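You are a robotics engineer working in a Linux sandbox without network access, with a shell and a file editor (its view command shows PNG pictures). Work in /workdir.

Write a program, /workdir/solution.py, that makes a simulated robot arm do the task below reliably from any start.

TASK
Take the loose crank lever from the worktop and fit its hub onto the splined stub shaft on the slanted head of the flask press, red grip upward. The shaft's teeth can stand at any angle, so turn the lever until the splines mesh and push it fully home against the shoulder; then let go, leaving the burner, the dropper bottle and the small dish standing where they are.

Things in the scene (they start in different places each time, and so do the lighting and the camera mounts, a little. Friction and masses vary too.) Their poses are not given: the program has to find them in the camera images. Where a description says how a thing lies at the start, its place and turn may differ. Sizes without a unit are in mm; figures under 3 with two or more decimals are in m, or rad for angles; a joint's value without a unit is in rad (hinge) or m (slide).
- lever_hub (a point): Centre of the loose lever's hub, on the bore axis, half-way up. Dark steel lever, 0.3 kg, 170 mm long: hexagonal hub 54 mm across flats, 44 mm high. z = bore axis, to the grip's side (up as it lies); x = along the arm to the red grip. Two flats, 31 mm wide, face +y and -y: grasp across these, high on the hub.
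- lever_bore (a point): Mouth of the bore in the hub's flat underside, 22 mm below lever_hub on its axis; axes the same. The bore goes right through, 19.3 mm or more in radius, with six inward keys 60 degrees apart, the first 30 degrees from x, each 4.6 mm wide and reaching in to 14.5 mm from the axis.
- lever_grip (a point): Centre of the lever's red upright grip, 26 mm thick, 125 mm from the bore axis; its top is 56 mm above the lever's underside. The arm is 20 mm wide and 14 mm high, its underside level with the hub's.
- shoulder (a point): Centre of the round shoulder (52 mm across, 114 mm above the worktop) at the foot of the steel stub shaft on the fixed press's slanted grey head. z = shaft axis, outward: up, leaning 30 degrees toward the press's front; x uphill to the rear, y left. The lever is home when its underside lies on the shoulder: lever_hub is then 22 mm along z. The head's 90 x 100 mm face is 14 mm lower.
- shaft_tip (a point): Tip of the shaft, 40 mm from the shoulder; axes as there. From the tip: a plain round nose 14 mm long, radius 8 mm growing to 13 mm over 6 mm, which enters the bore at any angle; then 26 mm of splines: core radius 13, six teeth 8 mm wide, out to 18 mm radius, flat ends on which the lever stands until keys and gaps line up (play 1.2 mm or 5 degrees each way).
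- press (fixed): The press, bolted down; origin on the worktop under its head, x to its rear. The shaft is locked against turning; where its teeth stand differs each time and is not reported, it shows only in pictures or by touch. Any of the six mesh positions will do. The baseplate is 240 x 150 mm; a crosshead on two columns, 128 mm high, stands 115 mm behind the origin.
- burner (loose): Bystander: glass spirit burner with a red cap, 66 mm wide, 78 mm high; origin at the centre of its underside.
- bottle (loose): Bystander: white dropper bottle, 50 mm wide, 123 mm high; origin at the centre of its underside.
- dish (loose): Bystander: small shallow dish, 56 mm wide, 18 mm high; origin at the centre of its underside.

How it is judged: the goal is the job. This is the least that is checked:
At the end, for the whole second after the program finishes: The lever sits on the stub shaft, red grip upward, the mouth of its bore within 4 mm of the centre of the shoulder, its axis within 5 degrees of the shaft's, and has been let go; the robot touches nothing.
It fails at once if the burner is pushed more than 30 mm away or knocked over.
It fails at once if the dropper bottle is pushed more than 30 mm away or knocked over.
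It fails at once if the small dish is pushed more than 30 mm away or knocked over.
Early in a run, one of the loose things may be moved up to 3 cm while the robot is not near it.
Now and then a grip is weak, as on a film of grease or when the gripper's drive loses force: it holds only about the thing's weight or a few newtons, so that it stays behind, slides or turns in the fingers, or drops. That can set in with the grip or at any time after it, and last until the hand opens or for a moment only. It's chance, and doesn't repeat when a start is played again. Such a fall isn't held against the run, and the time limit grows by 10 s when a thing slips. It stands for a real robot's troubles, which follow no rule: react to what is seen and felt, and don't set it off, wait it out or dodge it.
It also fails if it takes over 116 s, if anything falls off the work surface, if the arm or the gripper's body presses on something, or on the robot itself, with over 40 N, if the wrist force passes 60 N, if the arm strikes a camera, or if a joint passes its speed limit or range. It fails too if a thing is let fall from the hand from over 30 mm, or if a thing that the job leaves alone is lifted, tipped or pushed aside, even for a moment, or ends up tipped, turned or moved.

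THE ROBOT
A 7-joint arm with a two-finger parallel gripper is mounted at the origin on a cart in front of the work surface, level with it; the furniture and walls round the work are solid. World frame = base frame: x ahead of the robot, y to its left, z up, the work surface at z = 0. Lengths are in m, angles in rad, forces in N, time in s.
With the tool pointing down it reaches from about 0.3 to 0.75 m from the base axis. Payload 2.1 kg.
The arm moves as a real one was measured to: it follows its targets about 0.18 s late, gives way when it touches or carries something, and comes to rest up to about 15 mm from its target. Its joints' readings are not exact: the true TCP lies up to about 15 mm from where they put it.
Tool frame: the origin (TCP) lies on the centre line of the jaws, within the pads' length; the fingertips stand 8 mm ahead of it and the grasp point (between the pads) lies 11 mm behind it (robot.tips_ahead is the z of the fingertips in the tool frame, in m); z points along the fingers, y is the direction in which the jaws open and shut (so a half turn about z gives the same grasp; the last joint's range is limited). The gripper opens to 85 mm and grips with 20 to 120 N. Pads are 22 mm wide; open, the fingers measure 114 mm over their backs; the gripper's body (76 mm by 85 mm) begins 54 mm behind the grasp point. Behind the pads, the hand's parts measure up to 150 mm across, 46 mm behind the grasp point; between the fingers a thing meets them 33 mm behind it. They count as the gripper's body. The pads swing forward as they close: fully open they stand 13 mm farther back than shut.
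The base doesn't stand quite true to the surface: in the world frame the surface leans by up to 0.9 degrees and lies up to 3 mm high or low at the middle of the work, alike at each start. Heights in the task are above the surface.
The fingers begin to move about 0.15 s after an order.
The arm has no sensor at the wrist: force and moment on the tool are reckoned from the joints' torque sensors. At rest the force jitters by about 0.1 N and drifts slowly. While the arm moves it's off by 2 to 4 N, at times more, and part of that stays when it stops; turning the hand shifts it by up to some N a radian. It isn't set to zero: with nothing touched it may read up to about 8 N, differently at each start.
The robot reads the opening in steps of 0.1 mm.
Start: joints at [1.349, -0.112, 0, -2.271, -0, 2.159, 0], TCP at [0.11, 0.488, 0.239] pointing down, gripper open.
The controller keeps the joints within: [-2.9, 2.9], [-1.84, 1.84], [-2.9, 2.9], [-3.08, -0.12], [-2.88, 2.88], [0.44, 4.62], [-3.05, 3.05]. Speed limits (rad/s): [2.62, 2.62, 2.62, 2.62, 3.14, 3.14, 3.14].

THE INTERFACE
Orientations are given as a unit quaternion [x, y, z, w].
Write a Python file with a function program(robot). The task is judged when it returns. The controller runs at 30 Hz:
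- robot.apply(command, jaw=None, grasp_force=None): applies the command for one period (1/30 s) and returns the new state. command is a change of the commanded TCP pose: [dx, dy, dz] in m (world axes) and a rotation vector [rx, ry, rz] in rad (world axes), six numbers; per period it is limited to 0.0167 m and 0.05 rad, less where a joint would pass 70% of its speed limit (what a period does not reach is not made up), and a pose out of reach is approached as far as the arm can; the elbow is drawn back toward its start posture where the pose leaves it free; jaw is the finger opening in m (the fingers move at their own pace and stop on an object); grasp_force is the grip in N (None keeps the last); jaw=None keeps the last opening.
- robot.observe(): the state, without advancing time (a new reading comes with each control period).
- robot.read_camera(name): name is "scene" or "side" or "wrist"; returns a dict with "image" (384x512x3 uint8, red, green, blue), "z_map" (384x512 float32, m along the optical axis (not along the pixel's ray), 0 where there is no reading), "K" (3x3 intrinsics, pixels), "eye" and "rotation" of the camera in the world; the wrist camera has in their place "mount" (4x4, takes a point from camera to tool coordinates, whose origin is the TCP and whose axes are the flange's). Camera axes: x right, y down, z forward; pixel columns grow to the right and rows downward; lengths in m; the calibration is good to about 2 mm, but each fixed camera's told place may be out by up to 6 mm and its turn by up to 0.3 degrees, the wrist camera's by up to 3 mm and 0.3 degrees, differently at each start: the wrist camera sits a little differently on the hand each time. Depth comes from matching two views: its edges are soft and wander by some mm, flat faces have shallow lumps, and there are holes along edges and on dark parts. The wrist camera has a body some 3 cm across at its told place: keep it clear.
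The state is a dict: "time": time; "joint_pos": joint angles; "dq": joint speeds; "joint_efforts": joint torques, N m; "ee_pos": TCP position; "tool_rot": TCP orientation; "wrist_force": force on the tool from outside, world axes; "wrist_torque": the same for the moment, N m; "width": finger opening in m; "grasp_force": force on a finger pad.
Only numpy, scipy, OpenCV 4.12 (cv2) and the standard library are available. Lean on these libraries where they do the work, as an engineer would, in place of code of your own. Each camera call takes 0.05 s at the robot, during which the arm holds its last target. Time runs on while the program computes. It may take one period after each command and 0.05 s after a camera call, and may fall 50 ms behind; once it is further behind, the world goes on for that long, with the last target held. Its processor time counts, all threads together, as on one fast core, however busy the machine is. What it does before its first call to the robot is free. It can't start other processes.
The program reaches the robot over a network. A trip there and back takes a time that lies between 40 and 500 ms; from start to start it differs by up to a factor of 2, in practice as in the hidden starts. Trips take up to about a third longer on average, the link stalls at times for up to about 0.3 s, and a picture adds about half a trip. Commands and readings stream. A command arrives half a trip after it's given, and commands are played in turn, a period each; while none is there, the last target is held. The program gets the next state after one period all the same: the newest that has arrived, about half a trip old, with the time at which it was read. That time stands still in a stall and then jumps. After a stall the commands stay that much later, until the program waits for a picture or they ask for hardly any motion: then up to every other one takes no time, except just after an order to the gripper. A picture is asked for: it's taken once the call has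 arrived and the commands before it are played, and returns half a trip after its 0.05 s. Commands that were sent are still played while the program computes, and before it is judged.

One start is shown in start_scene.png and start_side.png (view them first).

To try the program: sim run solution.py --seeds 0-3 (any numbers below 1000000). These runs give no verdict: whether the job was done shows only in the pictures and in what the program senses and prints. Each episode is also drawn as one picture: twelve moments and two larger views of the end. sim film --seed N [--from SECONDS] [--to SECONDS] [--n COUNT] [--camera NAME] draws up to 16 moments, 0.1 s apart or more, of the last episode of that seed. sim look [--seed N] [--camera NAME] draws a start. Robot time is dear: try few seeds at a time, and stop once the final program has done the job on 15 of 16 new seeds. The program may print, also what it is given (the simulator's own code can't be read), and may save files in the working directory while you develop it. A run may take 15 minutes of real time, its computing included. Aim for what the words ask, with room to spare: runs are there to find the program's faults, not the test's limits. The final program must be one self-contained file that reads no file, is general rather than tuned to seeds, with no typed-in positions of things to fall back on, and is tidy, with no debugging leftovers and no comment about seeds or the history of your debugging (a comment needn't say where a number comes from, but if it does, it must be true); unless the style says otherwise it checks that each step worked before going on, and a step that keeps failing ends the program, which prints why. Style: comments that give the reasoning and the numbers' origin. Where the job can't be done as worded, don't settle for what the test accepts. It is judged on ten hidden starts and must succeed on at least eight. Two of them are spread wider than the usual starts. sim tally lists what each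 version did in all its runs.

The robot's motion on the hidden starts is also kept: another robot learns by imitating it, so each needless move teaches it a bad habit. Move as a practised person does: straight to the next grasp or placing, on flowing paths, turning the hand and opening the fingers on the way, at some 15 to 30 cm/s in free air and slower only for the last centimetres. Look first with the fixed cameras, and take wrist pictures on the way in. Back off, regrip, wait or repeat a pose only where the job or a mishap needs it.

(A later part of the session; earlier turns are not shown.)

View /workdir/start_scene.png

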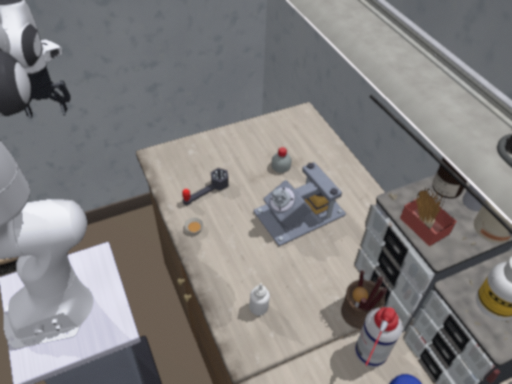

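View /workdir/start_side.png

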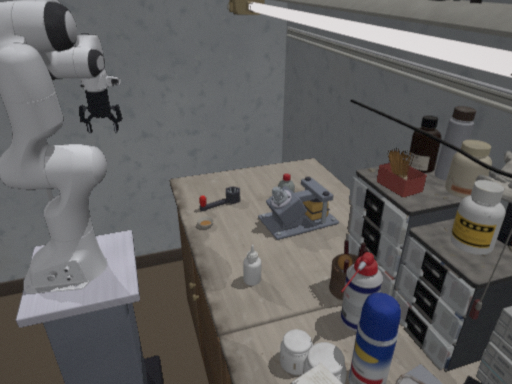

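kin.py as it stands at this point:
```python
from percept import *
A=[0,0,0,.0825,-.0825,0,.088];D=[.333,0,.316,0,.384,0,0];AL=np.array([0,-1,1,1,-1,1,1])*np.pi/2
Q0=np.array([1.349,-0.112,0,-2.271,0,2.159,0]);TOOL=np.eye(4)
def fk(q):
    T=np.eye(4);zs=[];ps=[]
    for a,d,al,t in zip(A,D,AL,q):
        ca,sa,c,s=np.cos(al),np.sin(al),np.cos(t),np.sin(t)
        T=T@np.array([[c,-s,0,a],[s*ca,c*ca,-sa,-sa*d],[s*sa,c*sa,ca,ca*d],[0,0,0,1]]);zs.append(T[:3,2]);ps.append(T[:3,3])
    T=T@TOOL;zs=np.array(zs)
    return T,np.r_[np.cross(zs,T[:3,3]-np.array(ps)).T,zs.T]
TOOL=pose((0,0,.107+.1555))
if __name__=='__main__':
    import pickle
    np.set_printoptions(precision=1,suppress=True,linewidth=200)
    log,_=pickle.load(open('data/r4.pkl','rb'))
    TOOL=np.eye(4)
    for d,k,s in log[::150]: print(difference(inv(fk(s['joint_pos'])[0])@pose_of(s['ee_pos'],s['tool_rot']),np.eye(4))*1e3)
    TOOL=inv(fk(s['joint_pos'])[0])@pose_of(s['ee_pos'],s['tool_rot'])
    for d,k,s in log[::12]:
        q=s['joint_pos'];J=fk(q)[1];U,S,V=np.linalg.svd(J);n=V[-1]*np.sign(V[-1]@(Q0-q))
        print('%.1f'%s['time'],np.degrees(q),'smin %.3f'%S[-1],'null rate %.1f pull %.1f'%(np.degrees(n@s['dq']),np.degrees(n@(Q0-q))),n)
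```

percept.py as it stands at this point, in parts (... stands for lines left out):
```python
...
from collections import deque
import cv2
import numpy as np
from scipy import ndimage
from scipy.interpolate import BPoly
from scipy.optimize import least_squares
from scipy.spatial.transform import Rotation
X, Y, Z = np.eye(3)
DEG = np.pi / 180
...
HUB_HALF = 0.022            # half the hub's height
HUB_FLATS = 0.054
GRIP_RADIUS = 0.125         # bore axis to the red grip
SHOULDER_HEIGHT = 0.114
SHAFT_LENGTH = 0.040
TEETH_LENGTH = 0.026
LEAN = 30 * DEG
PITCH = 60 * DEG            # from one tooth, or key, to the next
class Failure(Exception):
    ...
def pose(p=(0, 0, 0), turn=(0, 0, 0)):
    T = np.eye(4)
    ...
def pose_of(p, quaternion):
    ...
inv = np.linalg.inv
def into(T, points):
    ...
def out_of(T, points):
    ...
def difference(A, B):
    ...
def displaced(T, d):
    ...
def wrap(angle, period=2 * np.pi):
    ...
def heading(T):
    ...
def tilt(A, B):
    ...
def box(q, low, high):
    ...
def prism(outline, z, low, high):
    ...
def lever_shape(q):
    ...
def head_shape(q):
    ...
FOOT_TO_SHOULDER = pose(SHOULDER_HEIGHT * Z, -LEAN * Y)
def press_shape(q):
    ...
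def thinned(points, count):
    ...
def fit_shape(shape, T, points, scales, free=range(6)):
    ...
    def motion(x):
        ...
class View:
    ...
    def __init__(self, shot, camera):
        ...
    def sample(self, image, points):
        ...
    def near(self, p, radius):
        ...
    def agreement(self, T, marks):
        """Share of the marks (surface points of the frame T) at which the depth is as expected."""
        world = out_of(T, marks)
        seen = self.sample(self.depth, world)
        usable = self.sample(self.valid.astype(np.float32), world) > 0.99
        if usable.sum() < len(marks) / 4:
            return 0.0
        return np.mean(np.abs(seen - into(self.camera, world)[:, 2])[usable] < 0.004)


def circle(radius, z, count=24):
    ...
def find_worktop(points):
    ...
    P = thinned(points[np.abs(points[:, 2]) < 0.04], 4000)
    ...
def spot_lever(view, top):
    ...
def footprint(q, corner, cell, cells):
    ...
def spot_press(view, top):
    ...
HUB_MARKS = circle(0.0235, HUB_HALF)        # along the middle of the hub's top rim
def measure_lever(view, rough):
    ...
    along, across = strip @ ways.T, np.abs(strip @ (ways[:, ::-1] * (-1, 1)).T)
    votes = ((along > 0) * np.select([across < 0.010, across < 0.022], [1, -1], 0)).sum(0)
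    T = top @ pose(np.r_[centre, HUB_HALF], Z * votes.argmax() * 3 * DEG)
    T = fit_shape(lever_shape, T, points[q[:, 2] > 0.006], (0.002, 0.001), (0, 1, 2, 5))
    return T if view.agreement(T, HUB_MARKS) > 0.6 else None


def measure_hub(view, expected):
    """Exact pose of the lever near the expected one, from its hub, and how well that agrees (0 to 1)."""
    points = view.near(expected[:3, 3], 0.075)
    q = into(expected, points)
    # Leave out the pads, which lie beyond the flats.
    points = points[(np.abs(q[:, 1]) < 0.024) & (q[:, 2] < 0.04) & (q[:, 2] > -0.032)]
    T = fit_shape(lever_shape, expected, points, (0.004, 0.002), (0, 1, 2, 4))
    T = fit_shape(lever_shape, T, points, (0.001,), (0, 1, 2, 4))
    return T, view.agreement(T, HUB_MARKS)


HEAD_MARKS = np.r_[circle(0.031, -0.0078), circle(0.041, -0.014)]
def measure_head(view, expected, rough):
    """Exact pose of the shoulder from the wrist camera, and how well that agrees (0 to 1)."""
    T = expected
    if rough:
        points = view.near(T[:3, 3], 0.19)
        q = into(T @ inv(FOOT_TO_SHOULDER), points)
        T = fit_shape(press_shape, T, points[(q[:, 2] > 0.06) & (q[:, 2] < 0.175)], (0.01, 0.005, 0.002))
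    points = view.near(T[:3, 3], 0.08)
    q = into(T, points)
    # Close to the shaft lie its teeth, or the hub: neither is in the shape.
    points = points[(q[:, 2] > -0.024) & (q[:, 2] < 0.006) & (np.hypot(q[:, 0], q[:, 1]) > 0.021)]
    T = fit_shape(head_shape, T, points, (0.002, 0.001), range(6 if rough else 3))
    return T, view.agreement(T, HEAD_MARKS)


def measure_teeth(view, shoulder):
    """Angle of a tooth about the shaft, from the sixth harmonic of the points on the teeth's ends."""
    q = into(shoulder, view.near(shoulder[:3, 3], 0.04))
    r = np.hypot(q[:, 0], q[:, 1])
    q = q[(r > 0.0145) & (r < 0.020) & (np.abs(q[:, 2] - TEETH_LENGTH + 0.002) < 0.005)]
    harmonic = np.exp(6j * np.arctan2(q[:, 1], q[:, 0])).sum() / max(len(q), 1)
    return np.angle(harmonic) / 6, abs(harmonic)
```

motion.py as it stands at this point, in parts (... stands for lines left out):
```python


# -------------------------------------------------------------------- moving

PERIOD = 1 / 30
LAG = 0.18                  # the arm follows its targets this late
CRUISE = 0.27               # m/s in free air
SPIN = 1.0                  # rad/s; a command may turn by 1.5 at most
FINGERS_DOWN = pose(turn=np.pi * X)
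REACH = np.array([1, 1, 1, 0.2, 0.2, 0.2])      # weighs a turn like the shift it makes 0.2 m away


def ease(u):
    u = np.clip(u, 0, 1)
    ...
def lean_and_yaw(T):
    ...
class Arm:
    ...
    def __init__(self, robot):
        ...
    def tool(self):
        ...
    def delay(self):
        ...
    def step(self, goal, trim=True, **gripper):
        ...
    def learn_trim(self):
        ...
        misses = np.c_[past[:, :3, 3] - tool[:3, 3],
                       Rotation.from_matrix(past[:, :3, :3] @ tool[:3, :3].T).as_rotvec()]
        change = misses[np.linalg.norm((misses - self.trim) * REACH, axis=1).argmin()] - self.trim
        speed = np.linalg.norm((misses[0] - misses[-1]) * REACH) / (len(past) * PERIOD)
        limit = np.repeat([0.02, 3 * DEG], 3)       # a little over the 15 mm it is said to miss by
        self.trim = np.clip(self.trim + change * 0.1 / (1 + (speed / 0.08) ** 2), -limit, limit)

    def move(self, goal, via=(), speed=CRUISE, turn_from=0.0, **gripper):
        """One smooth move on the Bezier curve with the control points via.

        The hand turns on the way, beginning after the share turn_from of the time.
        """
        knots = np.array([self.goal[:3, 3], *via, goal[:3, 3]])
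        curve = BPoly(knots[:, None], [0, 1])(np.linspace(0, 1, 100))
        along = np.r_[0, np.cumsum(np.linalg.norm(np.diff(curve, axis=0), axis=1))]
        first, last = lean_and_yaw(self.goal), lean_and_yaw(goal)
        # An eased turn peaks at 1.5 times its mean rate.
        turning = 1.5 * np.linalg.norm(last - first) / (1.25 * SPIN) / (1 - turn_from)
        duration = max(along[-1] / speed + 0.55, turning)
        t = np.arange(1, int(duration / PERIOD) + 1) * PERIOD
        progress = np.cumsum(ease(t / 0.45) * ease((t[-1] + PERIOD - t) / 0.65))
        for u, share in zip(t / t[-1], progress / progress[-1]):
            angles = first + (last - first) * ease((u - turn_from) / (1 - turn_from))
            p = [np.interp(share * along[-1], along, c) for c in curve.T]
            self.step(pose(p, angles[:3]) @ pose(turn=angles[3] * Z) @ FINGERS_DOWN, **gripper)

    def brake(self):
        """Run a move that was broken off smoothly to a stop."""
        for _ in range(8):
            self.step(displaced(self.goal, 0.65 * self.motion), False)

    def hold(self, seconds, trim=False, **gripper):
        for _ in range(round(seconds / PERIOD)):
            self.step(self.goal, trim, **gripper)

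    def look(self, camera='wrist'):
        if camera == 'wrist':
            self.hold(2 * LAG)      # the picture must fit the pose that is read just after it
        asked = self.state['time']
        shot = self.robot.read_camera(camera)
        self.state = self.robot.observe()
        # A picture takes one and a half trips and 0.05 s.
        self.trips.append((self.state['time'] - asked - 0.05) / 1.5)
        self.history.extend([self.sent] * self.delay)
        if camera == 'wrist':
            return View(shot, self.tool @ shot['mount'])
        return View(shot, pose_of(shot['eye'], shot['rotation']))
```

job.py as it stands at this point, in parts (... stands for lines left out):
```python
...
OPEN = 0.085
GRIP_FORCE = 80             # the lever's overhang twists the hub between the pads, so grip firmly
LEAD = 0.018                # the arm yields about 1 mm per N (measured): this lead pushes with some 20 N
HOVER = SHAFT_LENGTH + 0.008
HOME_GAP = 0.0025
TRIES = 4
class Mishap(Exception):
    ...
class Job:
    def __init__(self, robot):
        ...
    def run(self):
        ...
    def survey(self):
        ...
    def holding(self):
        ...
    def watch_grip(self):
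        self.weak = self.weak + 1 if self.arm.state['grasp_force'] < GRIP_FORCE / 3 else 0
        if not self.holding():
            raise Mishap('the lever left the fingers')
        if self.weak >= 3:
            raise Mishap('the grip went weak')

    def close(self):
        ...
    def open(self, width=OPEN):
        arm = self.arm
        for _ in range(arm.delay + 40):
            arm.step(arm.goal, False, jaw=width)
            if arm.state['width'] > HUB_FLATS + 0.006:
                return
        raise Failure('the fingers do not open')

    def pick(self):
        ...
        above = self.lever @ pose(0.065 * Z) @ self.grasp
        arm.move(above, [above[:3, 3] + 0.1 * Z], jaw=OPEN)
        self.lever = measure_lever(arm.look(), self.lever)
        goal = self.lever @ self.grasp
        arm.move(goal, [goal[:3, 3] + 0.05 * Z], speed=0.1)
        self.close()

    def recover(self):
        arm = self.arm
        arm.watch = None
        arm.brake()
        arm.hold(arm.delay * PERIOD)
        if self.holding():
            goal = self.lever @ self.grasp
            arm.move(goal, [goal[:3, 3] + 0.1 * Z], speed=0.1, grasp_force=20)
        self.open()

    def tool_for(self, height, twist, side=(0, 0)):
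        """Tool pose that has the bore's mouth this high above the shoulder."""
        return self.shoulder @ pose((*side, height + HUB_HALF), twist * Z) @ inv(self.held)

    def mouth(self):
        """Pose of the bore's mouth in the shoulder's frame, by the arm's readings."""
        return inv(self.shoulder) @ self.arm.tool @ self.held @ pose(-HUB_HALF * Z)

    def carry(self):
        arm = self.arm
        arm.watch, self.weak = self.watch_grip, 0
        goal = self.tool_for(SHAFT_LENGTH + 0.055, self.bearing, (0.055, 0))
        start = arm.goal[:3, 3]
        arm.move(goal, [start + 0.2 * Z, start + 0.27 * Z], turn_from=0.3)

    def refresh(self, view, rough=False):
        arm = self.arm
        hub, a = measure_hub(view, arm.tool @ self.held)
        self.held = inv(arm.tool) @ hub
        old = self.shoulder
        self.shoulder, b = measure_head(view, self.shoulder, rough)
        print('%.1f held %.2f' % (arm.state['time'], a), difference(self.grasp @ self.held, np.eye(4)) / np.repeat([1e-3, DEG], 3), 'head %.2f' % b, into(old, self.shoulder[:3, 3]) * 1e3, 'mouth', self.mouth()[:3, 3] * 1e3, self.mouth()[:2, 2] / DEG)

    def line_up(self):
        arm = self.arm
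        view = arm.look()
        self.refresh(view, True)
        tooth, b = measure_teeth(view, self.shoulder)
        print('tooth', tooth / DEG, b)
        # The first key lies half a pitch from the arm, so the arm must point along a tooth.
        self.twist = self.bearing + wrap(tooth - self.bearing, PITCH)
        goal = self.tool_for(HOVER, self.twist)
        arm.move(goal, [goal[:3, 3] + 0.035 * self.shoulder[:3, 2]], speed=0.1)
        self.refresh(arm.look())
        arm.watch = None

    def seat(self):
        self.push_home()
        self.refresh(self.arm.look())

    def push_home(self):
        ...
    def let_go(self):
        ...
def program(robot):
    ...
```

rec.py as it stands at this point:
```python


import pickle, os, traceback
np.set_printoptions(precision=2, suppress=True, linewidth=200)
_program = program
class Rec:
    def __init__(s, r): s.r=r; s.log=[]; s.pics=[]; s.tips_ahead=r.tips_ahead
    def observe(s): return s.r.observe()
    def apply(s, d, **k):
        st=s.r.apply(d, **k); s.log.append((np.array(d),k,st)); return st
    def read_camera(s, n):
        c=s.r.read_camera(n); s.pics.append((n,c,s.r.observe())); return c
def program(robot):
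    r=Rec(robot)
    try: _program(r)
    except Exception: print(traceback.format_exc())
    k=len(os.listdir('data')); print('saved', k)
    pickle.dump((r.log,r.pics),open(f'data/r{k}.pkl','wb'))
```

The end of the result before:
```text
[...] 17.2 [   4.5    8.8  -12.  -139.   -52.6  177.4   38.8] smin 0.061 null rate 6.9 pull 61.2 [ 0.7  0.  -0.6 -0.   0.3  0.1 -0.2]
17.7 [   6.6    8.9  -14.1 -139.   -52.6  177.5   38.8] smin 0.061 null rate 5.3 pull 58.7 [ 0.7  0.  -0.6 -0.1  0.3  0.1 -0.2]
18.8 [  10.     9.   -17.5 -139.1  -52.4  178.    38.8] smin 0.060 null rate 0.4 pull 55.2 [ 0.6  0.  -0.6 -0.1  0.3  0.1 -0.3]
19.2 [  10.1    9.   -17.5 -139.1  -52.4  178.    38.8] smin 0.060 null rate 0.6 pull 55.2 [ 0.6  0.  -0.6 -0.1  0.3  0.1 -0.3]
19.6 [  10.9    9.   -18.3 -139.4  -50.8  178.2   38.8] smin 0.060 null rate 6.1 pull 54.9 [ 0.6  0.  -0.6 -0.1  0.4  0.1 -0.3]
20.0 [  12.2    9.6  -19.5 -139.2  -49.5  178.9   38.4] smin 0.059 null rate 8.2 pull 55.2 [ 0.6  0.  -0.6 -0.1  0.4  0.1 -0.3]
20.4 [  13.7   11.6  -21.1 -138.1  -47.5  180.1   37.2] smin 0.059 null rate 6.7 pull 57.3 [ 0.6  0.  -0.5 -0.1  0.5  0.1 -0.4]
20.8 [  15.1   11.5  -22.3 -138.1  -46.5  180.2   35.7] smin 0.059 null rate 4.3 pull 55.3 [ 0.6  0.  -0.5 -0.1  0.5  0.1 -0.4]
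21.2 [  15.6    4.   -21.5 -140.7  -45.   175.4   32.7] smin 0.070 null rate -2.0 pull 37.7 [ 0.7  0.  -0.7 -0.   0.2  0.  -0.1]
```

```bash
cd /workdir; sed -i 's/TOOL=pose((0,0,.107+.1555))/TOOL=pose((0,0,.2724))/' kin.py; cat > ik.py <<'E'
from kin import *
import pickle
np.set_printoptions(precision=1,suppress=True,linewidth=200)
def ik(q,T,k=.005):
    for it in range(2):
        F,J=fk(q);Jp=J.T@inv(J@J.T+1e-5*np.eye(6));q=q+Jp@difference(T,F)
        if it==0:q=q+k*(np.eye(7)-Jp@J)@(Q0-q)
    return q
if __name__=='__main__':
  log,_=pickle.load(open('data/r4.pkl','rb'))
  for k in(.005,.01,.02):
    q=Q0.copy();T=fk(q)[0];print(k)
    for i,(d,_,s) in enumerate(log[:-18]):
        T=displaced(T,d);q=ik(q,T,k)
        if i%40==0:print(np.degrees(q),np.degrees(log[i+18][2]['joint_pos']))
E
python3 ik.py
```

```text
0.005
[  77.3   -6.4   -0.  -130.1    0.   123.7    0.1] [  77.3   -6.4   -0.1 -130.1    0.   123.7    0. ]
[  60.5    5.9  -15.6 -132.3    3.5  137.8   21.6] [  58.4    2.8  -12.8 -133.4    1.3  135.9   19.5]
[  60.5   16.8  -15.9 -129.5    9.4  145.9   30.2] [  53.3   13.1   -9.2 -131.6    4.1  144.6   31.9]
[  61.2   22.8  -15.6 -128.7   12.2  151.2   32. ] [  50.9   21.    -6.1 -129.8    4.1  151.3   36.8]
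[  64.1    3.3  -21.5 -126.6    0.8  130.7   37.6] [  48.8    6.9   -5.1 -126.8    1.   134.8   38.3]
[  43.3  -11.9  -34.5 -138.6  -27.3  146.6   38.3] [  25.6   -8.7  -14.6 -136.7  -18.5  144.1   34.6]
[  36.    -7.4  -39.5 -140.9  -32.5  163.1   35.1] [  11.    -4.7  -13.3 -139.7  -22.2  162.1   30.9]
[  33.2   -1.3  -39.5 -144.4  -43.3  173.5   28.1] [   1.3   -1.2   -6.8 -145.2  -40.1  172.6   27.8]
[  34.1    1.   -39.7 -143.2  -41.   174.6   27.5] [  -0.8   -0.    -4.8 -144.4  -41.7  173.2   27.7]
[  33.7    7.3  -38.9 -141.8  -33.1  179.    23. ] [  -1.3    4.7   -5.1 -141.4  -47.4  174.7   33.7]
[  29.1   13.5  -33.5 -139.8  -23.4  183.    16. ] [   4.3    8.8  -11.8 -139.   -52.6  177.4   38.8]
[  28.9   14.6  -32.7 -139.6  -18.6  183.6   12.1] [  10.1    9.   -17.5 -139.2  -52.2  178.    38.8]
[  30.7   13.8  -33.7 -140.6  -15.1  183.7    9.4] [  14.3   11.6  -21.6 -138.1  -46.9  180.2   36.6]
0.01
[  77.3   -6.4   -0.  -130.1    0.   123.7    0.1] [  77.3   -6.4   -0.1 -130.1    0.   123.7    0. ]
[  60.5    5.9  -15.6 -132.3    3.5  137.8   21.6] [  58.4    2.8  -12.8 -133.4    1.3  135.9   19.5]
[  60.9   16.9  -16.2 -129.5    9.6  145.8   30. ] [  53.3   13.1   -9.2 -131.6    4.1  144.6   31.9]
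[  61.9   22.9  -16.3 -128.6   12.7  151.1   31.6] [  50.9   21.    -6.1 -129.8    4.1  151.3   36.8]
[  65.     3.3  -22.4 -126.6    0.8  130.7   37.6] [  48.8    6.9   -5.1 -126.8    1.   134.8   38.3]
[  42.7  -11.9  -34.  -138.6  -27.1  146.7   38.2] [  25.6   -8.7  -14.6 -136.7  -18.5  144.1   34.6]
[  34.5   -7.3  -37.9 -141.   -31.9  163.2   34.6] [  11.    -4.7  -13.3 -139.7  -22.2  162.1   30.9]
[  31.7   -1.3  -38.  -144.4  -43.1  173.6   28. ] [   1.3   -1.2   -6.8 -145.2  -40.1  172.6   27.8]
[  33.5    1.   -39.1 -143.2  -41.   174.6   27.6] [  -0.8   -0.    -4.8 -144.4  -41.7  173.2   27.7]
[  34.7    7.3  -39.9 -141.9  -32.3  179.1   22.4] [  -1.3    4.7   -5.1 -141.4  -47.4  174.7   33.7]
[  30.8   13.7  -34.5 -140.2  -19.   183.2   12.4] [   4.3    8.8  -11.8 -139.   -52.6  177.4   38.8]
[  30.9   14.8  -33.5 -140.   -11.9  183.8    6.6] [  10.1    9.   -17.5 -139.2  -52.2  178.    38.8]
[  32.8   14.1  -34.5 -140.9   -7.3  183.9    3. ] [  14.3   11.6  -21.6 -138.1  -46.9  180.2   36.6]
0.02
[  77.3   -6.4   -0.  -130.1    0.   123.7    0.1] [  77.3   -6.4   -0.1 -130.1    0.   123.7    0. ]
[  60.6    5.9  -15.7 -132.3    3.5  137.8   21.6] [  58.4    2.8  -12.8 -133.4    1.3  135.9   19.5]
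[  61.4   16.9  -16.8 -129.5    9.9  145.8   29.8] [  53.3   13.1   -9.2 -131.6    4.1  144.6   31.9]
[  62.8   23.   -17.1 -128.6   13.4  151.1   31.1] [  50.9   21.    -6.1 -129.8    4.1  151.3   36.8]
[  65.5    3.3  -23.  -126.6    0.9  130.7   37.5] [  48.8    6.9   -5.1 -126.8    1.   134.8   38.3]
[  41.1  -11.7  -32.4 -138.7  -26.5  146.8   37.7] [  25.6   -8.7  -14.6 -136.7  -18.5  144.1   34.6]
[  32.1   -7.1  -35.6 -141.1  -31.1  163.4   34. ] [  11.    -4.7  -13.3 -139.7  -22.2  162.1   30.9]
[  30.5   -1.3  -36.8 -144.4  -43.   173.6   27.9] [   1.3   -1.2   -6.8 -145.2  -40.1  172.6   27.8]
[  34.     1.   -39.6 -143.2  -41.   174.6   27.5] [  -0.8   -0.    -4.8 -144.4  -41.7  173.2   27.7]
[  37.4    7.6  -42.2 -142.1  -29.9  179.3   20.6] [  -1.3    4.7   -5.1 -141.4  -47.4  174.7   33.7]
[  33.1   13.9  -35.6 -140.6  -11.8  183.4    6.4] [   4.3    8.8  -11.8 -139.   -52.6  177.4   38.8]
[  32.9   15.1  -34.1 -140.2   -3.8  183.9   -0.1] [  10.1    9.   -17.5 -139.2  -52.2  178.    38.8]
[  34.5   14.4  -34.9 -141.    -0.3  183.9   -2.8] [  14.3   11.6  -21.6 -138.1  -46.9  180.2   36.6]
```

```bash
cd /workdir; cat > ik.py <<'E'
from kin import *
import pickle
np.set_printoptions(precision=3,suppress=True,linewidth=200)
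def ik(q,T,w):
    for it in range(2):
        F,J=fk(q);Jp=J.T@inv(J@J.T+1e-5*np.eye(6));q=q+Jp@difference(T,F)
        if it==0:q=q+(np.eye(7)-Jp@J)@(w*(Q0-q))
    return q
if __name__=='__main__':
  logs=[pickle.load(open(f'data/r{i}.pkl','rb'))[0] for i in (3,4)]
  def res(w,show=False):
    r=[]
    for log in logs:
      q=Q0.copy();T=fk(q)[0]
      for i,(d,_,s) in enumerate(log[:-18]):
        T=displaced(T,d)
        if i%2: continue
        q=ik(q,T,2*w)
        if i%20==0:
            r.append(np.degrees(q-log[i+18][2]['joint_pos']))
            if show and i%60==0:print(np.degrees(q).round(1),np.degrees(log[i+18][2]['joint_pos']).round(1))
    return np.ravel(r)
  f=least_squares(res,np.array([0,.01,.02,.01,.01,.01,0]),x_scale=.01,diff_step=1e-3,max_nfev=12);print(f.x,np.std(f.fun));res(f.x,True)
E
OMP_NUM_THREADS=1 python3 ik.py
```

```text
[-0.     0.015  0.02  -0.094  0.018  0.019  0.001] 2.8677383593025807
[  77.3   -6.4   -0.  -130.1    0.   123.7    0.1] [  77.3   -6.4   -0.1 -130.1    0.   123.7    0. ]
[  54.6   11.5  -11.  -132.3    5.2  143.3   29.9] [  54.4   10.9  -10.9 -133.     4.1  143.    29.5]
[  50.6   22.    -5.6 -128.7    4.4  151.7   37.6] [  50.8   21.    -6.  -129.6    4.1  151.2   37. ]
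[  43.2   -5.3   -8.6 -127.7   -4.2  125.3   34.6] [  43.5   -3.1   -7.2 -125.8   -2.7  125.5   36.6]
[  11.8   -6.1  -14.3 -140.2  -22.6  162.1   31.2] [  11.9   -5.9  -13.9 -139.1  -21.9  160.4   32.3]
[  -2.6    6.2   -8.5 -137.6  -88.6  181.4   71.1] [  -2.     4.6   -8.7 -139.3  -88.4  180.    70.5]
[ -12.3   11.6    3.3 -131.8 -102.   179.3   84.9] [ -13.1    6.5    2.7 -136.2 -103.3  180.1   86.8]
[ -17.7   14.8    9.4 -129.8 -106.2  177.9   81.6] [ -18.6    6.4    8.7 -136.1 -105.6  178.7   83. ]
[ -17.8   14.6   11.6 -130.5  -98.2  175.4   89.5] [ -20.2    6.1   11.  -137.  -100.1  177.2   91. ]
[ -20.3   14.9   12.3 -130.3  -99.9  178.    84.8] [ -20.7    6.5   10.4 -136.7 -100.5  179.5   80.7]
[ -17.7   15.2    9.3 -130.2  -99.7  180.6   66.5] [ -19.2    6.3    9.3 -137.   -99.2  178.6   74. ]
[ -19.1   14.6   12.8 -130.5  -95.9  175.3   98.3] [ -20.6    6.3   11.2 -136.9  -99.1  177.9   98.1]
[ -19.2   15.1   10.5 -130.3 -100.9  179.9   73. ] [ -19.4    6.8    8.5 -136.7  -98.3  181.    65. ]
[ -17.6   14.2   10.6 -130.9  -98.7  176.3   94. ] [ -18.9    5.9   10.4 -137.1  -98.7  176.1   95.9]
[  77.3   -6.4   -0.  -130.1    0.   123.7    0.1] [  77.3   -6.4   -0.1 -130.1    0.   123.7    0. ]
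[  54.6   11.5  -11.  -132.3    5.2  143.3   29.9] [  54.4   10.8  -10.9 -133.     4.1  143.    29.5]
[  50.7   22.    -5.7 -128.9    4.2  151.7   37.5] [  50.9   21.    -6.1 -129.8    4.1  151.3   36.8]
[  38.9   -8.9  -11.  -131.4   -8.9  128.8   33.5] [  39.4   -5.5   -9.8 -127.8   -6.7  126.3   34.8]
[  10.2   -6.1  -13.2 -141.7  -24.3  164.6   29.1] [  11.    -4.7  -13.3 -139.7  -22.2  162.1   30.9]
[  -0.6    0.5   -5.3 -143.5  -43.3  174.4   28.4] [   0.1   -0.3   -5.5 -144.9  -41.7  173.2   27.7]
[  -0.5    6.1   -6.4 -139.6  -49.7  176.2   36. ] [  -1.3    4.7   -5.1 -141.4  -47.4  174.7   33.7]
[   7.6   12.9  -15.8 -135.6  -53.2  180.    40.3] [   7.2    8.9  -14.7 -139.   -52.6  177.6   38.8]
[  14.3   12.7  -21.8 -137.2  -46.   181.3   34.8] [  14.3   11.6  -21.6 -138.1  -46.9  180.2   36.6]
```

```bash
cd /workdir; cat > pop.py <<'E'
from ik import *
exec(open('motion.py').read())
W=np.array([0,.02,.02,.02,.02,.02,0])
def seg(q,T0,T1,n,out):
    a,b=lean_and_yaw(T0),lean_and_yaw(T1)
    for i in range(1,n+1):
        u=ease(i/n);an=a+(b-a)*u;T=pose(T0[:3,3]+(T1[:3,3]-T0[:3,3])*u,an[:3])@pose(turn=an[3]*Z)@FINGERS_DOWN
        q2=ik(q,T,2*W);out.append(np.r_[q2,np.abs(q2-q).max()*15,np.linalg.svd(fk(q2)[1])[1][-1]]);q=q2
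    return q
def run(x,y,yaw,pitch):
    S=pose((x,y,0),yaw*DEG*Z)@FOOT_TO_SHOULDER;G=pose(turn=pitch*DEG*Y)@FINGERS_DOWN
    T=[fk(Q0)[0],pose((.42,.3,.25),.3*Z)@FINGERS_DOWN,S@pose((.04,0,.115))@G,S@pose((0,0,.07))@G,S@pose((0,0,.07))@G,S@pose((0,0,.01))@G,S@pose((0,0,.01))@G]
    q=Q0;o=[];o2=[]
    for k,n in enumerate((60,35,18,15,40,30)): q=seg(q,T[k],T[k+1],n,o if k<4 else o2)
    o=np.array(o);o2=np.array(o2)
    return '%3.0f/%3.0f q5%5.0f s%.2f'%(o[-33:,7].max()/DEG,o2[:,7].max()/DEG,o2[-1,4]/DEG,o2[:,8].min())
for pitch in (0,12,20):
  print('pitch',pitch)
  for x in(.44,.5,.56,.62,.68):
    print(x,' | '.join(run(x,0,yaw,pitch) for yaw in(-35,-20,-8,-2,2,8,20,35)))
E
OMP_NUM_THREADS=1 python3 pop.py
```

```text
pitch 0
0.44  13/ 16 q5  -71 s0.07 |  17/ 28 q5  -19 s0.04 |  19/ 21 q5    1 s0.04 |  19/ 11 q5    0 s0.06 |  19/ 11 q5   -5 s0.07 |  18/ 15 q5   -6 s0.04 |  16/ 22 q5   12 s0.04 |  14/ 19 q5   37 s0.05
0.5  15/ 11 q5  -70 s0.10 |  18/ 23 q5  -81 s0.05 |  20/ 55 q5  -11 s0.02 |  16/ 37 q5   18 s0.01 |  16/ 23 q5  -19 s0.02 |  16/ 48 q5    7 s0.02 |  14/ 34 q5   21 s0.04 |  18/ 24 q5   69 s0.06
0.56  14/  7 q5  -64 s0.12 |  20/ 11 q5  -70 s0.07 |  19/ 23 q5  -67 s0.04 |  14/ 31 q5  -21 s0.02 |  14/ 61 q5   36 s0.02 |  24/ 46 q5   71 s0.03 |  33/ 20 q5   72 s0.05 |  26/ 10 q5   65 s0.10
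0.62  12/  5 q5  -53 s0.13 |  16/  6 q5  -51 s0.09 |  13/  7 q5  -20 s0.07 |  12/  6 q5   -3 s0.06 |  18/  7 q5    8 s0.06 |  29/  9 q5   29 s0.06 |  25/  7 q5   55 s0.09 |  16/  6 q5   55 s0.14
0.68  10/  5 q5  -39 s0.15 |  10/  6 q5  -28 s0.12 |  11/  6 q5   -9 s0.10 |  11/  6 q5   -1 s0.10 |  11/  6 q5    5 s0.10 |  12/  6 q5   15 s0.10 |  13/  6 q5   34 s0.12 |  11/  5 q5   42 s0.15
pitch 12
0.44  14/  7 q5  -31 s0.11 |  15/  8 q5  -22 s0.10 |  15/  9 q5  -10 s0.12 |  15/  9 q5   -4 s0.13 |  15/  9 q5    1 s0.13 |  15/  9 q5    7 s0.11 |  14/  8 q5   19 s0.09 |  13/  9 q5   28 s0.10
0.5  12/  6 q5  -31 s0.14 |  13/  7 q5  -24 s0.12 |  14/  7 q5  -12 s0.12 |  14/  7 q5   -3 s0.12 |  14/  7 q5    3 s0.11 |  14/  7 q5   11 s0.11 |  13/  8 q5   24 s0.10 |  12/  8 q5   31 s0.12
0.56  11/  6 q5  -27 s0.17 |  12/  6 q5  -20 s0.15 |  12/  6 q5   -9 s0.14 |  12/  6 q5   -2 s0.14 |  12/  6 q5    3 s0.14 |  12/  6 q5   10 s0.14 |  11/  6 q5   21 s0.14 |  11/  6 q5   28 s0.16
0.62  10/  5 q5  -21 s0.19 |  11/  6 q5  -14 s0.18 |  11/  6 q5   -5 s0.18 |  11/  6 q5   -0 s0.18 |  11/  6 q5    3 s0.18 |  11/  6 q5    8 s0.18 |  10/  6 q5   16 s0.18 |   9/  5 q5   23 s0.19
0.68  10/  5 q5  -15 s0.18 |  10/  5 q5  -10 s0.19 |  11/  5 q5   -4 s0.19 |  11/  5 q5   -0 s0.20 |  11/  5 q5    2 s0.20 |  10/  5 q5    6 s0.19 |  10/  5 q5   12 s0.19 |   9/  5 q5   17 s0.18
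pitch 20
0.44  13/  7 q5  -13 s0.19 |  14/  7 q5   -9 s0.19 |  14/  8 q5   -4 s0.19 |  14/  8 q5   -2 s0.19 |  14/  8 q5    0 s0.19 |  14/  8 q5    3 s0.18 |  14/  7 q5    7 s0.17 |  13/  7 q5   12 s0.17
0.5  12/  6 q5  -13 s0.22 |  13/  6 q5   -8 s0.21 |  13/  7 q5   -4 s0.21 |  13/  7 q5   -1 s0.20 |  13/  7 q5    1 s0.20 |  13/  7 q5    4 s0.20 |  12/  6 q5    8 s0.19 |  12/  6 q5   13 s0.19
0.56  11/  5 q5  -11 s0.21 |  12/  6 q5   -7 s0.21 |  12/  6 q5   -2 s0.21 |  12/  6 q5   -0 s0.21 |  12/  6 q5    1 s0.21 |  12/  6 q5    4 s0.21 |  11/  6 q5    8 s0.20 |  11/  5 q5   12 s0.20
0.62  10/  5 q5   -8 s0.20 |  11/  5 q5   -5 s0.20 |  11/  5 q5   -2 s0.20 |  11/  5 q5    0 s0.20 |  11/  5 q5    2 s0.20 |  11/  5 q5    3 s0.20 |  11/  5 q5    7 s0.20 |  10/  5 q5   10 s0.20
0.68  10/  5 q5   -6 s0.18 |  10/  5 q5   -4 s0.18 |  10/  5 q5   -1 s0.18 |  11/  5 q5    0 s0.18 |  11/  5 q5    1 s0.18 |  10/  5 q5    3 s0.18 |  10/  5 q5    5 s0.18 |  10/  5 q5    8 s0.18
```

```bash
cd /workdir; python3 - <<'E'
s=open('percept.py').read()
s=s.replace('''        """Share of the marks (surface points of the frame T) at which the depth is as expected."""
        world = out_of(T, marks)
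        seen = self.sample(self.depth, world)
        usable = self.sample(self.valid.astype(np.float32), world) > 0.99
        if usable.sum() < len(marks) / 4:
            return 0.0
        return np.mean(np.abs(seen - into(self.camera, world)[:, 2])[usable] < 0.004)
''','''        """Of the marks (surface points in the frame T) in open view, the share at the expected depth."""
        world = out_of(T, marks)
        excess = self.sample(self.depth, world) - into(self.camera, world)[:, 2]
        in_view = (self.sample(self.valid.astype(np.float32), world) > 0.99) & (excess > -0.02)
        return np.sum(np.abs(excess[in_view]) < 0.003) / max(in_view.sum(), len(marks) / 5)
''')
s=s.replace("range(6 if rough else 3))","range(5 if rough else 3))")
open('percept.py','w').write(s)
s=open('motion.py').read()
s=s.replace("turn_from=0.0, **gripper","turning=(0, 1), **gripper").replace("The hand turns on the way, beginning after the share turn_from of the time.","The hand turns on the way, between the two shares of the time given as turning.")
s=s.replace('''        turning = 1.5 * np.linalg.norm(last - first) / (1.25 * SPIN) / (1 - turn_from)
        duration = max(along[-1] / speed + 0.55, turning)''','''        begin, end = turning
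        duration = max(along[-1] / speed + 0.55, 1.5 * np.linalg.norm(last - first) / SPIN / (end - begin))''').replace("(u - turn_from) / (1 - turn_from)","(u - begin) / (end - begin)").replace("SPIN = 1.0  ","SPIN = 1.25 ")
s=s.replace('''    def hold(self''','''    def relax(self, **gripper):
        """Stop pressing: draw the target back to where the tool is."""
        start, self.trim = self.sent, np.zeros(6)
        way = difference(self.tool, start)
        for u in np.linspace(0, 1, 9)[1:]:
            self.step(displaced(start, way * ease(u)), False, **gripper)

    def hold(self''')
s=s.replace('''    def look(self, camera='wrist'):
        if camera == 'wrist':
            self.hold(2 * LAG)      # the picture must fit the pose that is read just after it
''','''    def look(self, camera='wrist', settle=True):
        if camera == 'wrist' and settle:
            self.hold(2 * LAG)      # the picture must fit the pose that is read just after it
''')
open('motion.py','w').write(s)
E
cat > job.py <<'E'
# ------------------------------------------------------------------- the job

OPEN = 0.085
GRIP_FORCE = 80             # the lever's overhang twists the hub between the pads, so grip firmly
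# Square to the bore, the hand would lean 30 degrees outward at the press. That lines it up with
# the forearm, where the wrist is singular and thrashes. So it takes the flats at half that lean.
GRASP_PITCH = LEAN / 2
LEAD = 0.022                # the arm yields about 1 mm per N (measured), so this pushes with some 20 N
HOVER = SHAFT_LENGTH + 0.007
HOME_GAP = 0.002            # half of what the task allows
AGREES = 0.6                # least share of a shape's marks that a picture must bear out
TRIES = 4


class Mishap(Exception):
    """The lever is not in the hand as it should be."""


class Job:
    def __init__(self, robot):
        self.arm = Arm(robot)
        self.top = self.obstacles = None
        self.shoulder = None    # pose of the shoulder
        self.lever = None       # pose of the lever on the worktop, if known
        self.flipped = False    # whether the lever's arm points to the camera's side of the hand
        self.held = None        # pose of the lever in the tool frame
        self.twist = None       # angle of the lever about the shaft at which it meshes
        self.weak = 0           # periods for which the grip has been weak

    def run(self):
        self.survey()
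        step, mishaps = self.pick, 0
        while step:             # each step checks its result and names the next
            try:
                step = step()
            except Mishap as what:
                print('Mishap:', what)
                mishaps += 1
                if mishaps > TRIES:
                    raise Failure(f'{mishaps} mishaps, the last: {what}')
                step = self.recover

    # Finding things with the fixed cameras.

    def survey(self):
        for camera in ('scene', 'side'):
            view = self.arm.look(camera)
            self.top = find_worktop(view.near(0.55 * X, 0.45))
            if self.lever is None:
                self.note_lever(view)
            if self.shoulder is None:
                self.note_press(view)
            if self.lever is not None and self.shoulder is not None:
                return
        raise Failure('the fixed cameras do not show the ' + ('lever' if self.lever is None else 'press'))

    def note_lever(self, view):
        lever, score = spot_lever(view, self.top)
        if score > 0.25:
            self.lever = lever
            # Of the two grasps, take the one that turns the hand less from its bearing.
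            self.flipped = abs(wrap(heading(lever) - np.arctan2(lever[1, 3], lever[0, 3]))) > 100 * DEG

    def note_press(self, view):
        shoulder, score = spot_press(view, self.top)
        if score < 0.4:
            return
        self.shoulder = shoulder
        # Obstacles: what stands round the baseplate, without the stray points on depth edges.
        smooth = cv2.morphologyEx(view.depth, cv2.MORPH_GRADIENT, np.ones((3, 3), np.uint8)) < 0.025
        points = view.grid[view.valid & smooth]
        x, y, z = into(shoulder @ inv(FOOT_TO_SHOULDER), points).T
        self.obstacles = points[(z > 0.025) & (np.hypot(x, y) < 0.25) & ((x < -0.055) | (np.abs(y) > 0.09))]

    # The hand.

    @property
    def facing(self):
        """Turn from the lever's frame to one whose x points away from the wrist camera."""
        return pose(turn=np.pi * self.flipped * Z)

    @property
    def grasp(self):
        """The tool in the lever's frame. The pads cover the upper 30 mm or so of the flats."""
        return self.facing @ pose(0.008 * Z, GRASP_PITCH * Y) @ pose(-0.008 * Z) @ FINGERS_DOWN

    def holding(self):
        return abs(self.arm.state['width'] - HUB_FLATS) < 0.005

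    def firm(self):
        return self.arm.state['grasp_force'] > GRIP_FORCE / 3

    def watch_width(self):
        if not self.holding():
            raise Mishap('the lever left the fingers')

    def watch_grip(self):
        self.watch_width()
        self.weak = 0 if self.firm() else self.weak + 1
        if self.weak >= 3:
            raise Mishap('the grip went weak')

    def close(self):
        arm, widths = self.arm, []
        for _ in range(arm.delay + 40):
            arm.step(arm.goal, False, jaw=0.0, grasp_force=GRIP_FORCE)
            widths.append(arm.state['width'])
            if self.holding() and self.firm() and np.ptp(widths[-3:]) < 0.001:
                self.held, self.weak = inv(self.grasp), 0
                return
        raise Mishap('the fingers got no firm hold of the hub')

    def open(self):
        arm = self.arm
        arm.watch = None
        arm.relax(jaw=OPEN)
        for _ in range(arm.delay + 40):
            if arm.state['width'] > HUB_FLATS + 0.004:
                return
            arm.hold(PERIOD)
        raise Failure('the fingers do not open')

    def arch(self, goal):
        """Control points of a path that leaves and arrives from above, over everything on the worktop."""
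        ends = np.array([self.arm.goal[:3, 3], goal[:3, 3]])
        # At 0.3 m they lift the lever over the press's 0.15 m; a short way needs less.
        rise = np.clip(0.3 - ends[:, 2], 0, np.linalg.norm((ends[1] - ends[0])[:2]))
        return ends + np.outer(rise, Z)

    # The steps.

    def pick(self):
        arm = self.arm
        # Look from low down, so that nothing can shift unseen between the picture and the grasp.
        above = self.lever @ self.facing @ pose((0.015, 0, 0.068)) @ inv(self.facing) @ self.grasp
        low = arm.goal[2, 3] < 0.18
        arm.move(above, self.arch(above)[0 if low else 1:], turning=(0.3 * low, 0.9), jaw=OPEN)
        self.lever = measure_lever(arm.look(), self.lever)
        if self.lever is None:
            raise Mishap('the lever does not stand where it was expected')
        goal = self.lever @ self.grasp
        if abs(wrap(heading(goal) - heading(arm.goal))) > 30 * DEG:
            return self.pick
        arm.move(goal, [goal[:3, 3] + 0.055 * Z], speed=0.1, turning=(0, 0.6))
        self.close()
        return self.carry

    def tool_for(self, height, twist, side=(0, 0)):
        """Tool pose that has the bore's mouth this high above the shoulder."""
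        return self.shoulder @ pose((*side, height + HUB_HALF), twist * Z) @ inv(self.held)

    def mouth(self):
        """Pose of the bore's mouth in the shoulder's frame, by the arm's readings."""
        return inv(self.shoulder) @ self.arm.tool @ self.held @ pose(-HUB_HALF * Z)

    def carry(self):
        """To a point about plumb above the shaft, from which the camera sees it past the hub."""
        arm = self.arm
        arm.watch = self.watch_grip
        # If the lever's arm is on the camera's side, stop a little to the left to see past that too.
        twist, side = (165 * DEG, (0.06, 0.035)) if self.flipped else (0, (0.065, 0))
        goal = self.tool_for(SHAFT_LENGTH + 0.055, twist, side)
        lift = self.arch(goal)[0]
        arm.move(goal, [(arm.goal[:3, 3] + 3 * lift) / 4, lift], turning=(0.3, 1))
        return self.line_up

    def measure(self, view, rough=False):
        """Find hub and shoulder in one picture: errors of the camera's pose then cancel between them."""
        arm = self.arm
        hub, hub_agrees = measure_hub(view, arm.tool @ self.held)
        shoulder, head_agrees = measure_head(view, self.shoulder, rough)
        if head_agrees > AGREES:
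            self.shoulder = shoulder
        elif rough:
            raise Failure('the wrist camera does not find the head of the press')
        if hub_agrees < AGREES:
            raise Mishap('the hub is not seen between the pads')
        self.held = inv(arm.tool) @ hub

    def slipped(self):
        """Whether the hub has moved so far in the fingers that it must be taken anew."""
        shift = self.grasp @ self.held
        return np.linalg.norm(shift[:3, 3]) > 0.012 or tilt(shift, np.eye(4)) > 8 * DEG

    def clearance(self, twist):
        """Gap between the lever's arm, fitted at this angle, and the things that stand about."""
        gaps = lever_shape(into(self.shoulder @ pose(HUB_HALF * Z, twist * Z), self.obstacles))
        return np.sort(np.r_[gaps, np.ones(8)])[7]      # a few stray points are no obstacle

    def line_up(self):
        arm = self.arm
        view = arm.look()
        self.measure(view, rough=True)
        if self.slipped():
            raise Mishap('the lever has slipped in the fingers')
        # The keys lie half a pitch either side of the lever's arm, so that must point along a tooth.
        # Take the nearest such angle that leaves 60 mm to the bystanders, which may have been moved.
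        now = heading(self.mouth())
        nearest = now + wrap(measure_teeth(view, self.shoulder) - now, PITCH)
        self.twist = max((nearest, nearest - PITCH, nearest + PITCH),
                         key=lambda t: (min(self.clearance(t), 0.06), -abs(t - now)))
        arm.watch = self.watch_width        # from here the shaft is the nearest safe place
        goal = self.tool_for(HOVER, self.twist)
        arm.move(goal, [goal[:3, 3] + 0.035 * self.shoulder[:3, 2]], speed=0.13, turning=(0, 0.8))
        # The nose catches the bore within 6.5 mm; leave half of that to what the picture got wrong.
        for _ in range(75):
            if np.hypot(*self.mouth()[:2, 3]) < 0.003:
                break
            arm.hold(PERIOD, trim=True)
        return self.seat

    def seat(self):
        arm = self.arm
        arm.watch = self.watch_width
        for _ in range(TRIES):
            height = self.push()
            for _ in range(TRIES):
                if not 0.005 < height < SHAFT_LENGTH - 0.006 or not self.feel_for_mesh():
                    break
                height = self.push()
            # The arm's readings cannot tell a seated hub from one that slid up the pads.
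            self.measure(arm.look(settle=False))
            mouth = self.mouth()
            if mouth[2, 3] < HOME_GAP and np.hypot(*mouth[:2, 3]) < 0.006:
                return self.let_go
            if mouth[2, 3] > SHAFT_LENGTH - 0.006 or np.hypot(*mouth[:2, 3]) > 0.008:
                arm.relax()
                arm.move(displaced(arm.goal, np.r_[0.03 * self.shoulder[:3, 2], 0, 0, 0]))
                raise Mishap('the bore missed the nose of the shaft')
            if self.slipped() or not self.firm():
                self.grip_on_shaft(arm.tool @ self.held)
        raise Failure('the hub does not go home on the splines')

    def push(self):
        """Slide the hub down the shaft at 3 cm/s until it stops; returns the height of its mouth."""
        arm = self.arm
        level = (inv(self.shoulder) @ arm.goal @ self.held)[2, 3] - HUB_HALF
        levels, track = [], []
        for i in range(300):
            height, now = self.mouth()[2, 3], arm.state['time']
            levels.append(level)
            track.append((now, height))
            # Stopped: an order to go well deeper has had time to act, yet 0.2 s brought no progress.
            if i > arm.delay and levels[-arm.delay] < height - LEAD * 0.6:
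                if np.interp(now - 0.2, *zip(*track)) - height < 0.0004:
                    break
            level = max(level - 0.03 * PERIOD * ease(i / 6), height - LEAD, -LEAD * 0.8)
            # No trim once the parts can touch: it would only press them together.
            arm.step(self.tool_for(level, self.twist), level > SHAFT_LENGTH - 0.01 and height > SHAFT_LENGTH)
        return height

    def feel_for_mesh(self):
        """The keys stand on the teeth: turn to and fro, ever wider, until the hub drops.

        At 20 degrees a second the 10 degrees of play stay open for half a second. A small circling
        goes with it, as a hub that leans on the nose has no play left.
        """
        arm = self.arm
        start = self.mouth()[2, 3]
        swings = np.array([0, 8, -8, 20, -20, 35, -35, 0]) * DEG
        times = np.r_[0, np.cumsum(np.abs(np.diff(swings)))] / (20 * DEG)
        for t in np.arange(0, times[-1], PERIOD):
            mouth = self.mouth()
            if mouth[2, 3] < start - 0.003:
                self.twist += wrap(heading(mouth) - self.twist)
                return True
            side = 0.005 * ease(2 * t) * np.array([np.cos(5 * t), np.sin(5 * t)])
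            level = start - LEAD * (1 - 0.3 * ease(2 * t))
            arm.step(self.tool_for(level, self.twist + np.interp(t, times, swings), side), False)
        return False

    def grip_on_shaft(self, lever):
        """Take a fresh hold of the lever where it hangs on the shaft."""
        self.open()
        goal = lever @ self.grasp
        self.arm.move(goal, speed=0.1)
        self.close()
        self.held = inv(self.arm.tool) @ lever
        self.arm.watch = self.watch_width

    def let_go(self):
        arm = self.arm
        self.open()
        arm.move(displaced(arm.goal, np.r_[0.07 * self.shoulder[:3, 2], 0, 0, 0]), speed=0.2)
        return self.check

    def check(self):
        """With the empty hand above the shaft, see where the lever is."""
        view = self.arm.look()
        shoulder, agrees = measure_head(view, self.shoulder, False)
        if agrees > AGREES:
            self.shoulder = shoulder
        lever, agrees = max((measure_hub(view, self.shoulder @ pose((h + HUB_HALF) * Z, self.twist * Z), range(6))
                             for h in (0, TEETH_LENGTH)), key=lambda found: found[1])
        if agrees < AGREES:
            self.lever = None
            return self.search
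        mouth = into(self.shoulder, out_of(lever, -HUB_HALF * Z))
        lean = tilt(lever, self.shoulder)
        if mouth[2] < 0.003 and lean < 5 * DEG:
            print(f'The lever is home: {mouth[2] * 1000:.1f} mm from the shoulder, {lean / DEG:.1f} degrees off.')
            return None
        self.twist = heading(inv(self.shoulder) @ lever)
        self.grip_on_shaft(lever)
        return self.seat

    # After a mishap.

    def recover(self):
        raise Failure('recover')


def program(robot):
    try:
        Job(robot).run()
    except Failure as why:
        print('Stopped:', why)
E
python3 - <<'E'
s=open('/workdir/percept.py').read()
s=s.replace("def measure_hub(view, expected):","def measure_hub(view, expected, free=(0, 1, 2, 4)):")
s=s.replace('''    T = fit_shape(lever_shape, expected, points, (0.004, 0.002), (0, 1, 2, 4))
    T = fit_shape(lever_shape, T, points, (0.001,), (0, 1, 2, 4))
''','''    T = fit_shape(lever_shape, expected, points, (0.004, 0.002, 0.001), free)
''')
s=s.replace('''    harmonic = np.exp(6j * np.arctan2(q[:, 1], q[:, 0])).sum() / max(len(q), 1)
    return np.angle(harmonic) / 6, abs(harmonic)
''','''    return np.angle(np.exp(6j * np.arctan2(q[:, 1], q[:, 0])).sum()) / 6
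''')
open('/workdir/percept.py','w').write(s)
s=open('/workdir/job.py').read()
s=s.replace('''    def recover(self):
        raise Failure('recover')
''','''    def recover(self):
        """Stop, let the readings catch up, and decide by what the hand still has."""
        arm = self.arm
        arm.watch = None
        arm.brake()
        arm.hold(arm.delay * PERIOD)
        if self.holding():
            sound = self.held is not None and self.firm() and not self.slipped()
            return self.carry if sound else self.set_down
        self.held = None
        tcp = arm.goal[:3, 3]
        if self.twist is not None and np.linalg.norm(tcp - self.shoulder[:3, 3]) < 0.12:
            return self.let_go              # it may have fallen onto the shaft
        if self.lever is not None and np.linalg.norm((tcp - self.lever[:3, 3])[:2]) < 0.1:
            return self.pick                # it stayed behind, or fell where it had been
        return self.search

    def set_down(self):
        """Put the lever back on the spot it came from, which is known to be free."""
        arm = self.arm
        arm.watch = self.watch_width
        goal = self.lever @ self.grasp
        height = arm.goal[2, 3] - goal[2, 3]
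        if height > 0.13:
            # A drooping lever lands on its far end. Coming in from that side lets it swing flat.
            over = self.lever @ pose((0.04, 0, 0.12)) @ self.grasp
            arm.move(over, self.arch(over), turning=(0, 0.8))
        if height > 0.005:
            arm.move(goal, [goal[:3, 3] + min(height, 0.12) / 2 * Z], speed=0.1, grasp_force=20)
        self.open()
        self.held = None
        return self.pick

    def search(self):
        """Find the fallen lever with the fixed cameras, if need be with the arm out of their way."""
        arm = self.arm
        self.lever = None
        for withdraw in (False, True):
            if withdraw:
                arm.move(self.rest, self.arch(self.rest)[:1], turning=(0.2, 1), jaw=OPEN)
            for camera in ('scene', 'side'):
                self.note_lever(arm.look(camera))
                if self.lever is not None:
                    return self.pick
        raise Failure('the lever does not stand upright on the worktop any more')
''')
s=s.replace("        self.top = self.obstacles = None\n","        self.rest = self.arm.tool\n        self.top = self.obstacles = None\n")
s=s.replace('''        if hub_agrees < AGREES:
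            raise''','''        if hub_agrees < AGREES:
            self.held = None
            raise''')
open('/workdir/job.py','w').write(s)
E
cat > rec.py <<'E'


import pickle, os, traceback
np.set_printoptions(precision=1, suppress=True, linewidth=200)
_program = program
class Rec:
    def __init__(s, r): s.r=r; s.log=[]; s.pics=[]; s.tips_ahead=r.tips_ahead; s.notes=[]
    def observe(s): return s.r.observe()
    def apply(s, d, **k):
        st=s.r.apply(d, **k); s.log.append((np.array(d),k,st))
        j=JOB[0]; s.notes.append((CUR[0],j.arm.goal,j.arm.trim.copy(),j.shoulder,j.held,j.twist)); return st
    def read_camera(s, n):
        c=s.r.read_camera(n); s.pics.append((n,c,s.r.observe())); return c
JOB=[None];CUR=['']
def _wrap(name):
    f=getattr(Job,name)
    def g(self,*a,**k):
        JOB[0]=self;CUR[0]=name; t=self.arm.state['time']
        r=f(self,*a,**k); x=''
        if name=='survey': x='press %s %.0f lever %s %.0f flip %d delay %d'%(self.shoulder[:3,3]*1e3,heading(self.shoulder)/DEG,self.lever[:3,3]*1e3,heading(self.lever)/DEG,self.flipped,self.arm.delay)
        if name in('measure','push','line_up','feel_for_mesh') and self.held is not None:
            m=self.mouth(); x='mouth %s lean %s tw %.1f/%.1f held %s trim %s'%(m[:3,3]*1e3,m[:2,2]/DEG,heading(m)/DEG,(self.twist or 0)/DEG,difference(self.grasp@self.held,np.eye(4))[[0,1,2,4]]/[1e-3,1e-3,1e-3,DEG],self.arm.trim[:3]@self.shoulder[:3,:3]*1e3)
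        print('%5.1f-%5.1f %s'%(t,self.arm.state['time'],name),x); return r
    setattr(Job,name,g)
for _n in 'survey pick carry line_up measure push feel_for_mesh grip_on_shaft let_go check recover set_down search'.split(): _wrap(_n)
def _spy(name):
    f=globals()[name]
    def g(*a,**k):
        r=f(*a,**k); print('     ',name,'%.2f'%r[1]); return r
    globals()[name]=g
for _n in 'spot_lever spot_press measure_head measure_hub'.split(): _spy(_n)
def program(robot):
    r=Rec(robot)
    try: _program(r)
    except Exception: print(traceback.format_exc()[-600:])
    finally:
        k=len(os.listdir('data')); print('saved', k)
        pickle.dump((r.log,r.pics),open(f'data/r{k}.pkl','wb')); pickle.dump(r.notes,open(f'notes/r{k}.pkl','wb'))
E
mkdir -p notes; cat percept.py motion.py job.py rec.py > dev.py; sim run dev.py --seeds 2,4
```

```text
seed 2: ran (23.72 s, 1.3 s of it while the program computed)
  peaks (forces smoothed over 0.04 s; joint_speed as a share of its limit): {'wrist_N': 15.39, 'joint_speed': 0.22}
  printed:
          spot_lever 0.61
          spot_press 0.78
      0.0-  0.8 survey press [ 433.  -126.7  116. ] -11 lever [391.5 250.3  28. ] 28 flip 0 delay 19
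      0.8-  6.8 pick 
      6.8-  9.5 carry 
          measure_hub 1.00
          measure_head 1.00
     10.8- 10.8 measure mouth [45.5  8.8 81.3] lean [2.7 0.4] tw -0.4/0.0 held [ 1.1  1.8 -4.1 -0.2] trim [-2.8  3.  -0.6]
      9.5- 14.6 line_up mouth [-4.9 -0.7 48.4] lean [-0.2  0.3] tw 7.8/7.2 held [ 1.1  1.8 -4.1 -0.2] trim [10.  -3.5  1.8]
     14.6- 17.8 push mouth [-1.3  3.4 -0.5] lean [ 0.  -0.2] tw 7.6/7.2 held [ 1.1  1.8 -4.1 -0.2] trim [11.9 -3.2  1.2]
          measure_hub 1.00
          measure_head 0.94
     18.8- 18.8 measure mouth [ 0.2 -2.5 -0.3] lean [ 0.2 -0.2] tw 7.6/7.2 held [ 1.1  1.9 -4.1 -0. ] trim [11.9 -3.2  1.2]
     18.8- 20.6 let_go 
          measure_head 0.86
          measure_hub 1.00
          measure_hub 0.00
    The lever is home: -0.3 mm from the shoulder, 0.3 degrees off.
     20.6- 21.9 check 
    saved 6
seed 4: ran (22.91 s, 1.23 s of it while the program computed)
  peaks (forces smoothed over 0.04 s; joint_speed as a share of its limit): {'wrist_N': 10.28, 'joint_speed': 0.25}
  printed:
          spot_lever 0.60
          spot_press 0.78
      0.0-  0.9 survey press [501.6 -27.4 113.5] -12 lever [454.7 340.7  23.3] 152 flip 1 delay 22
      0.9-  7.5 pick 
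      7.5- 10.2 carry 
          measure_hub 1.00
          measure_head 0.91
     11.4- 11.4 measure mouth [42.6 42.  79.4] lean [3.3 0.3] tw 161.7/0.0 held [-0.9 -1.1 -3.8  0.4] trim [-0.9  2.3 -2.3]
     10.2- 13.1 line_up mouth [ 1.   1.5 65.1] lean [ 0. -0.] tw -177.7/185.5 held [-0.9 -1.1 -3.8  0.4] trim [ 3.7 -2.3 10.7]
     13.1- 17.1 push mouth [-4.3  3.3  1. ] lean [-0.5 -0.5] tw -174.2/185.5 held [-0.9 -1.1 -3.8  0.4] trim [ 7.2 -2.   4.4]
          measure_hub 0.95
          measure_head 0.92
     18.1- 18.1 measure mouth [-0.8 -1.9  0.1] lean [-0.1 -0.4] tw -174.2/185.5 held [-0.6 -1.  -3.7 -0.1] trim [ 7.2 -2.   4.4]
     18.1- 19.8 let_go 
          measure_head 0.68
          measure_hub 0.95
          measure_hub 0.00
    The lever is home: 0.1 mm from the shoulder, 0.7 degrees off.
     19.8- 21.1 check 
    saved 5
seed 2 drawn, picture: /workdir/pics/film_8_2.png
seed 4 drawn, picture: /workdir/pics/film_8_4.png
2 run
```

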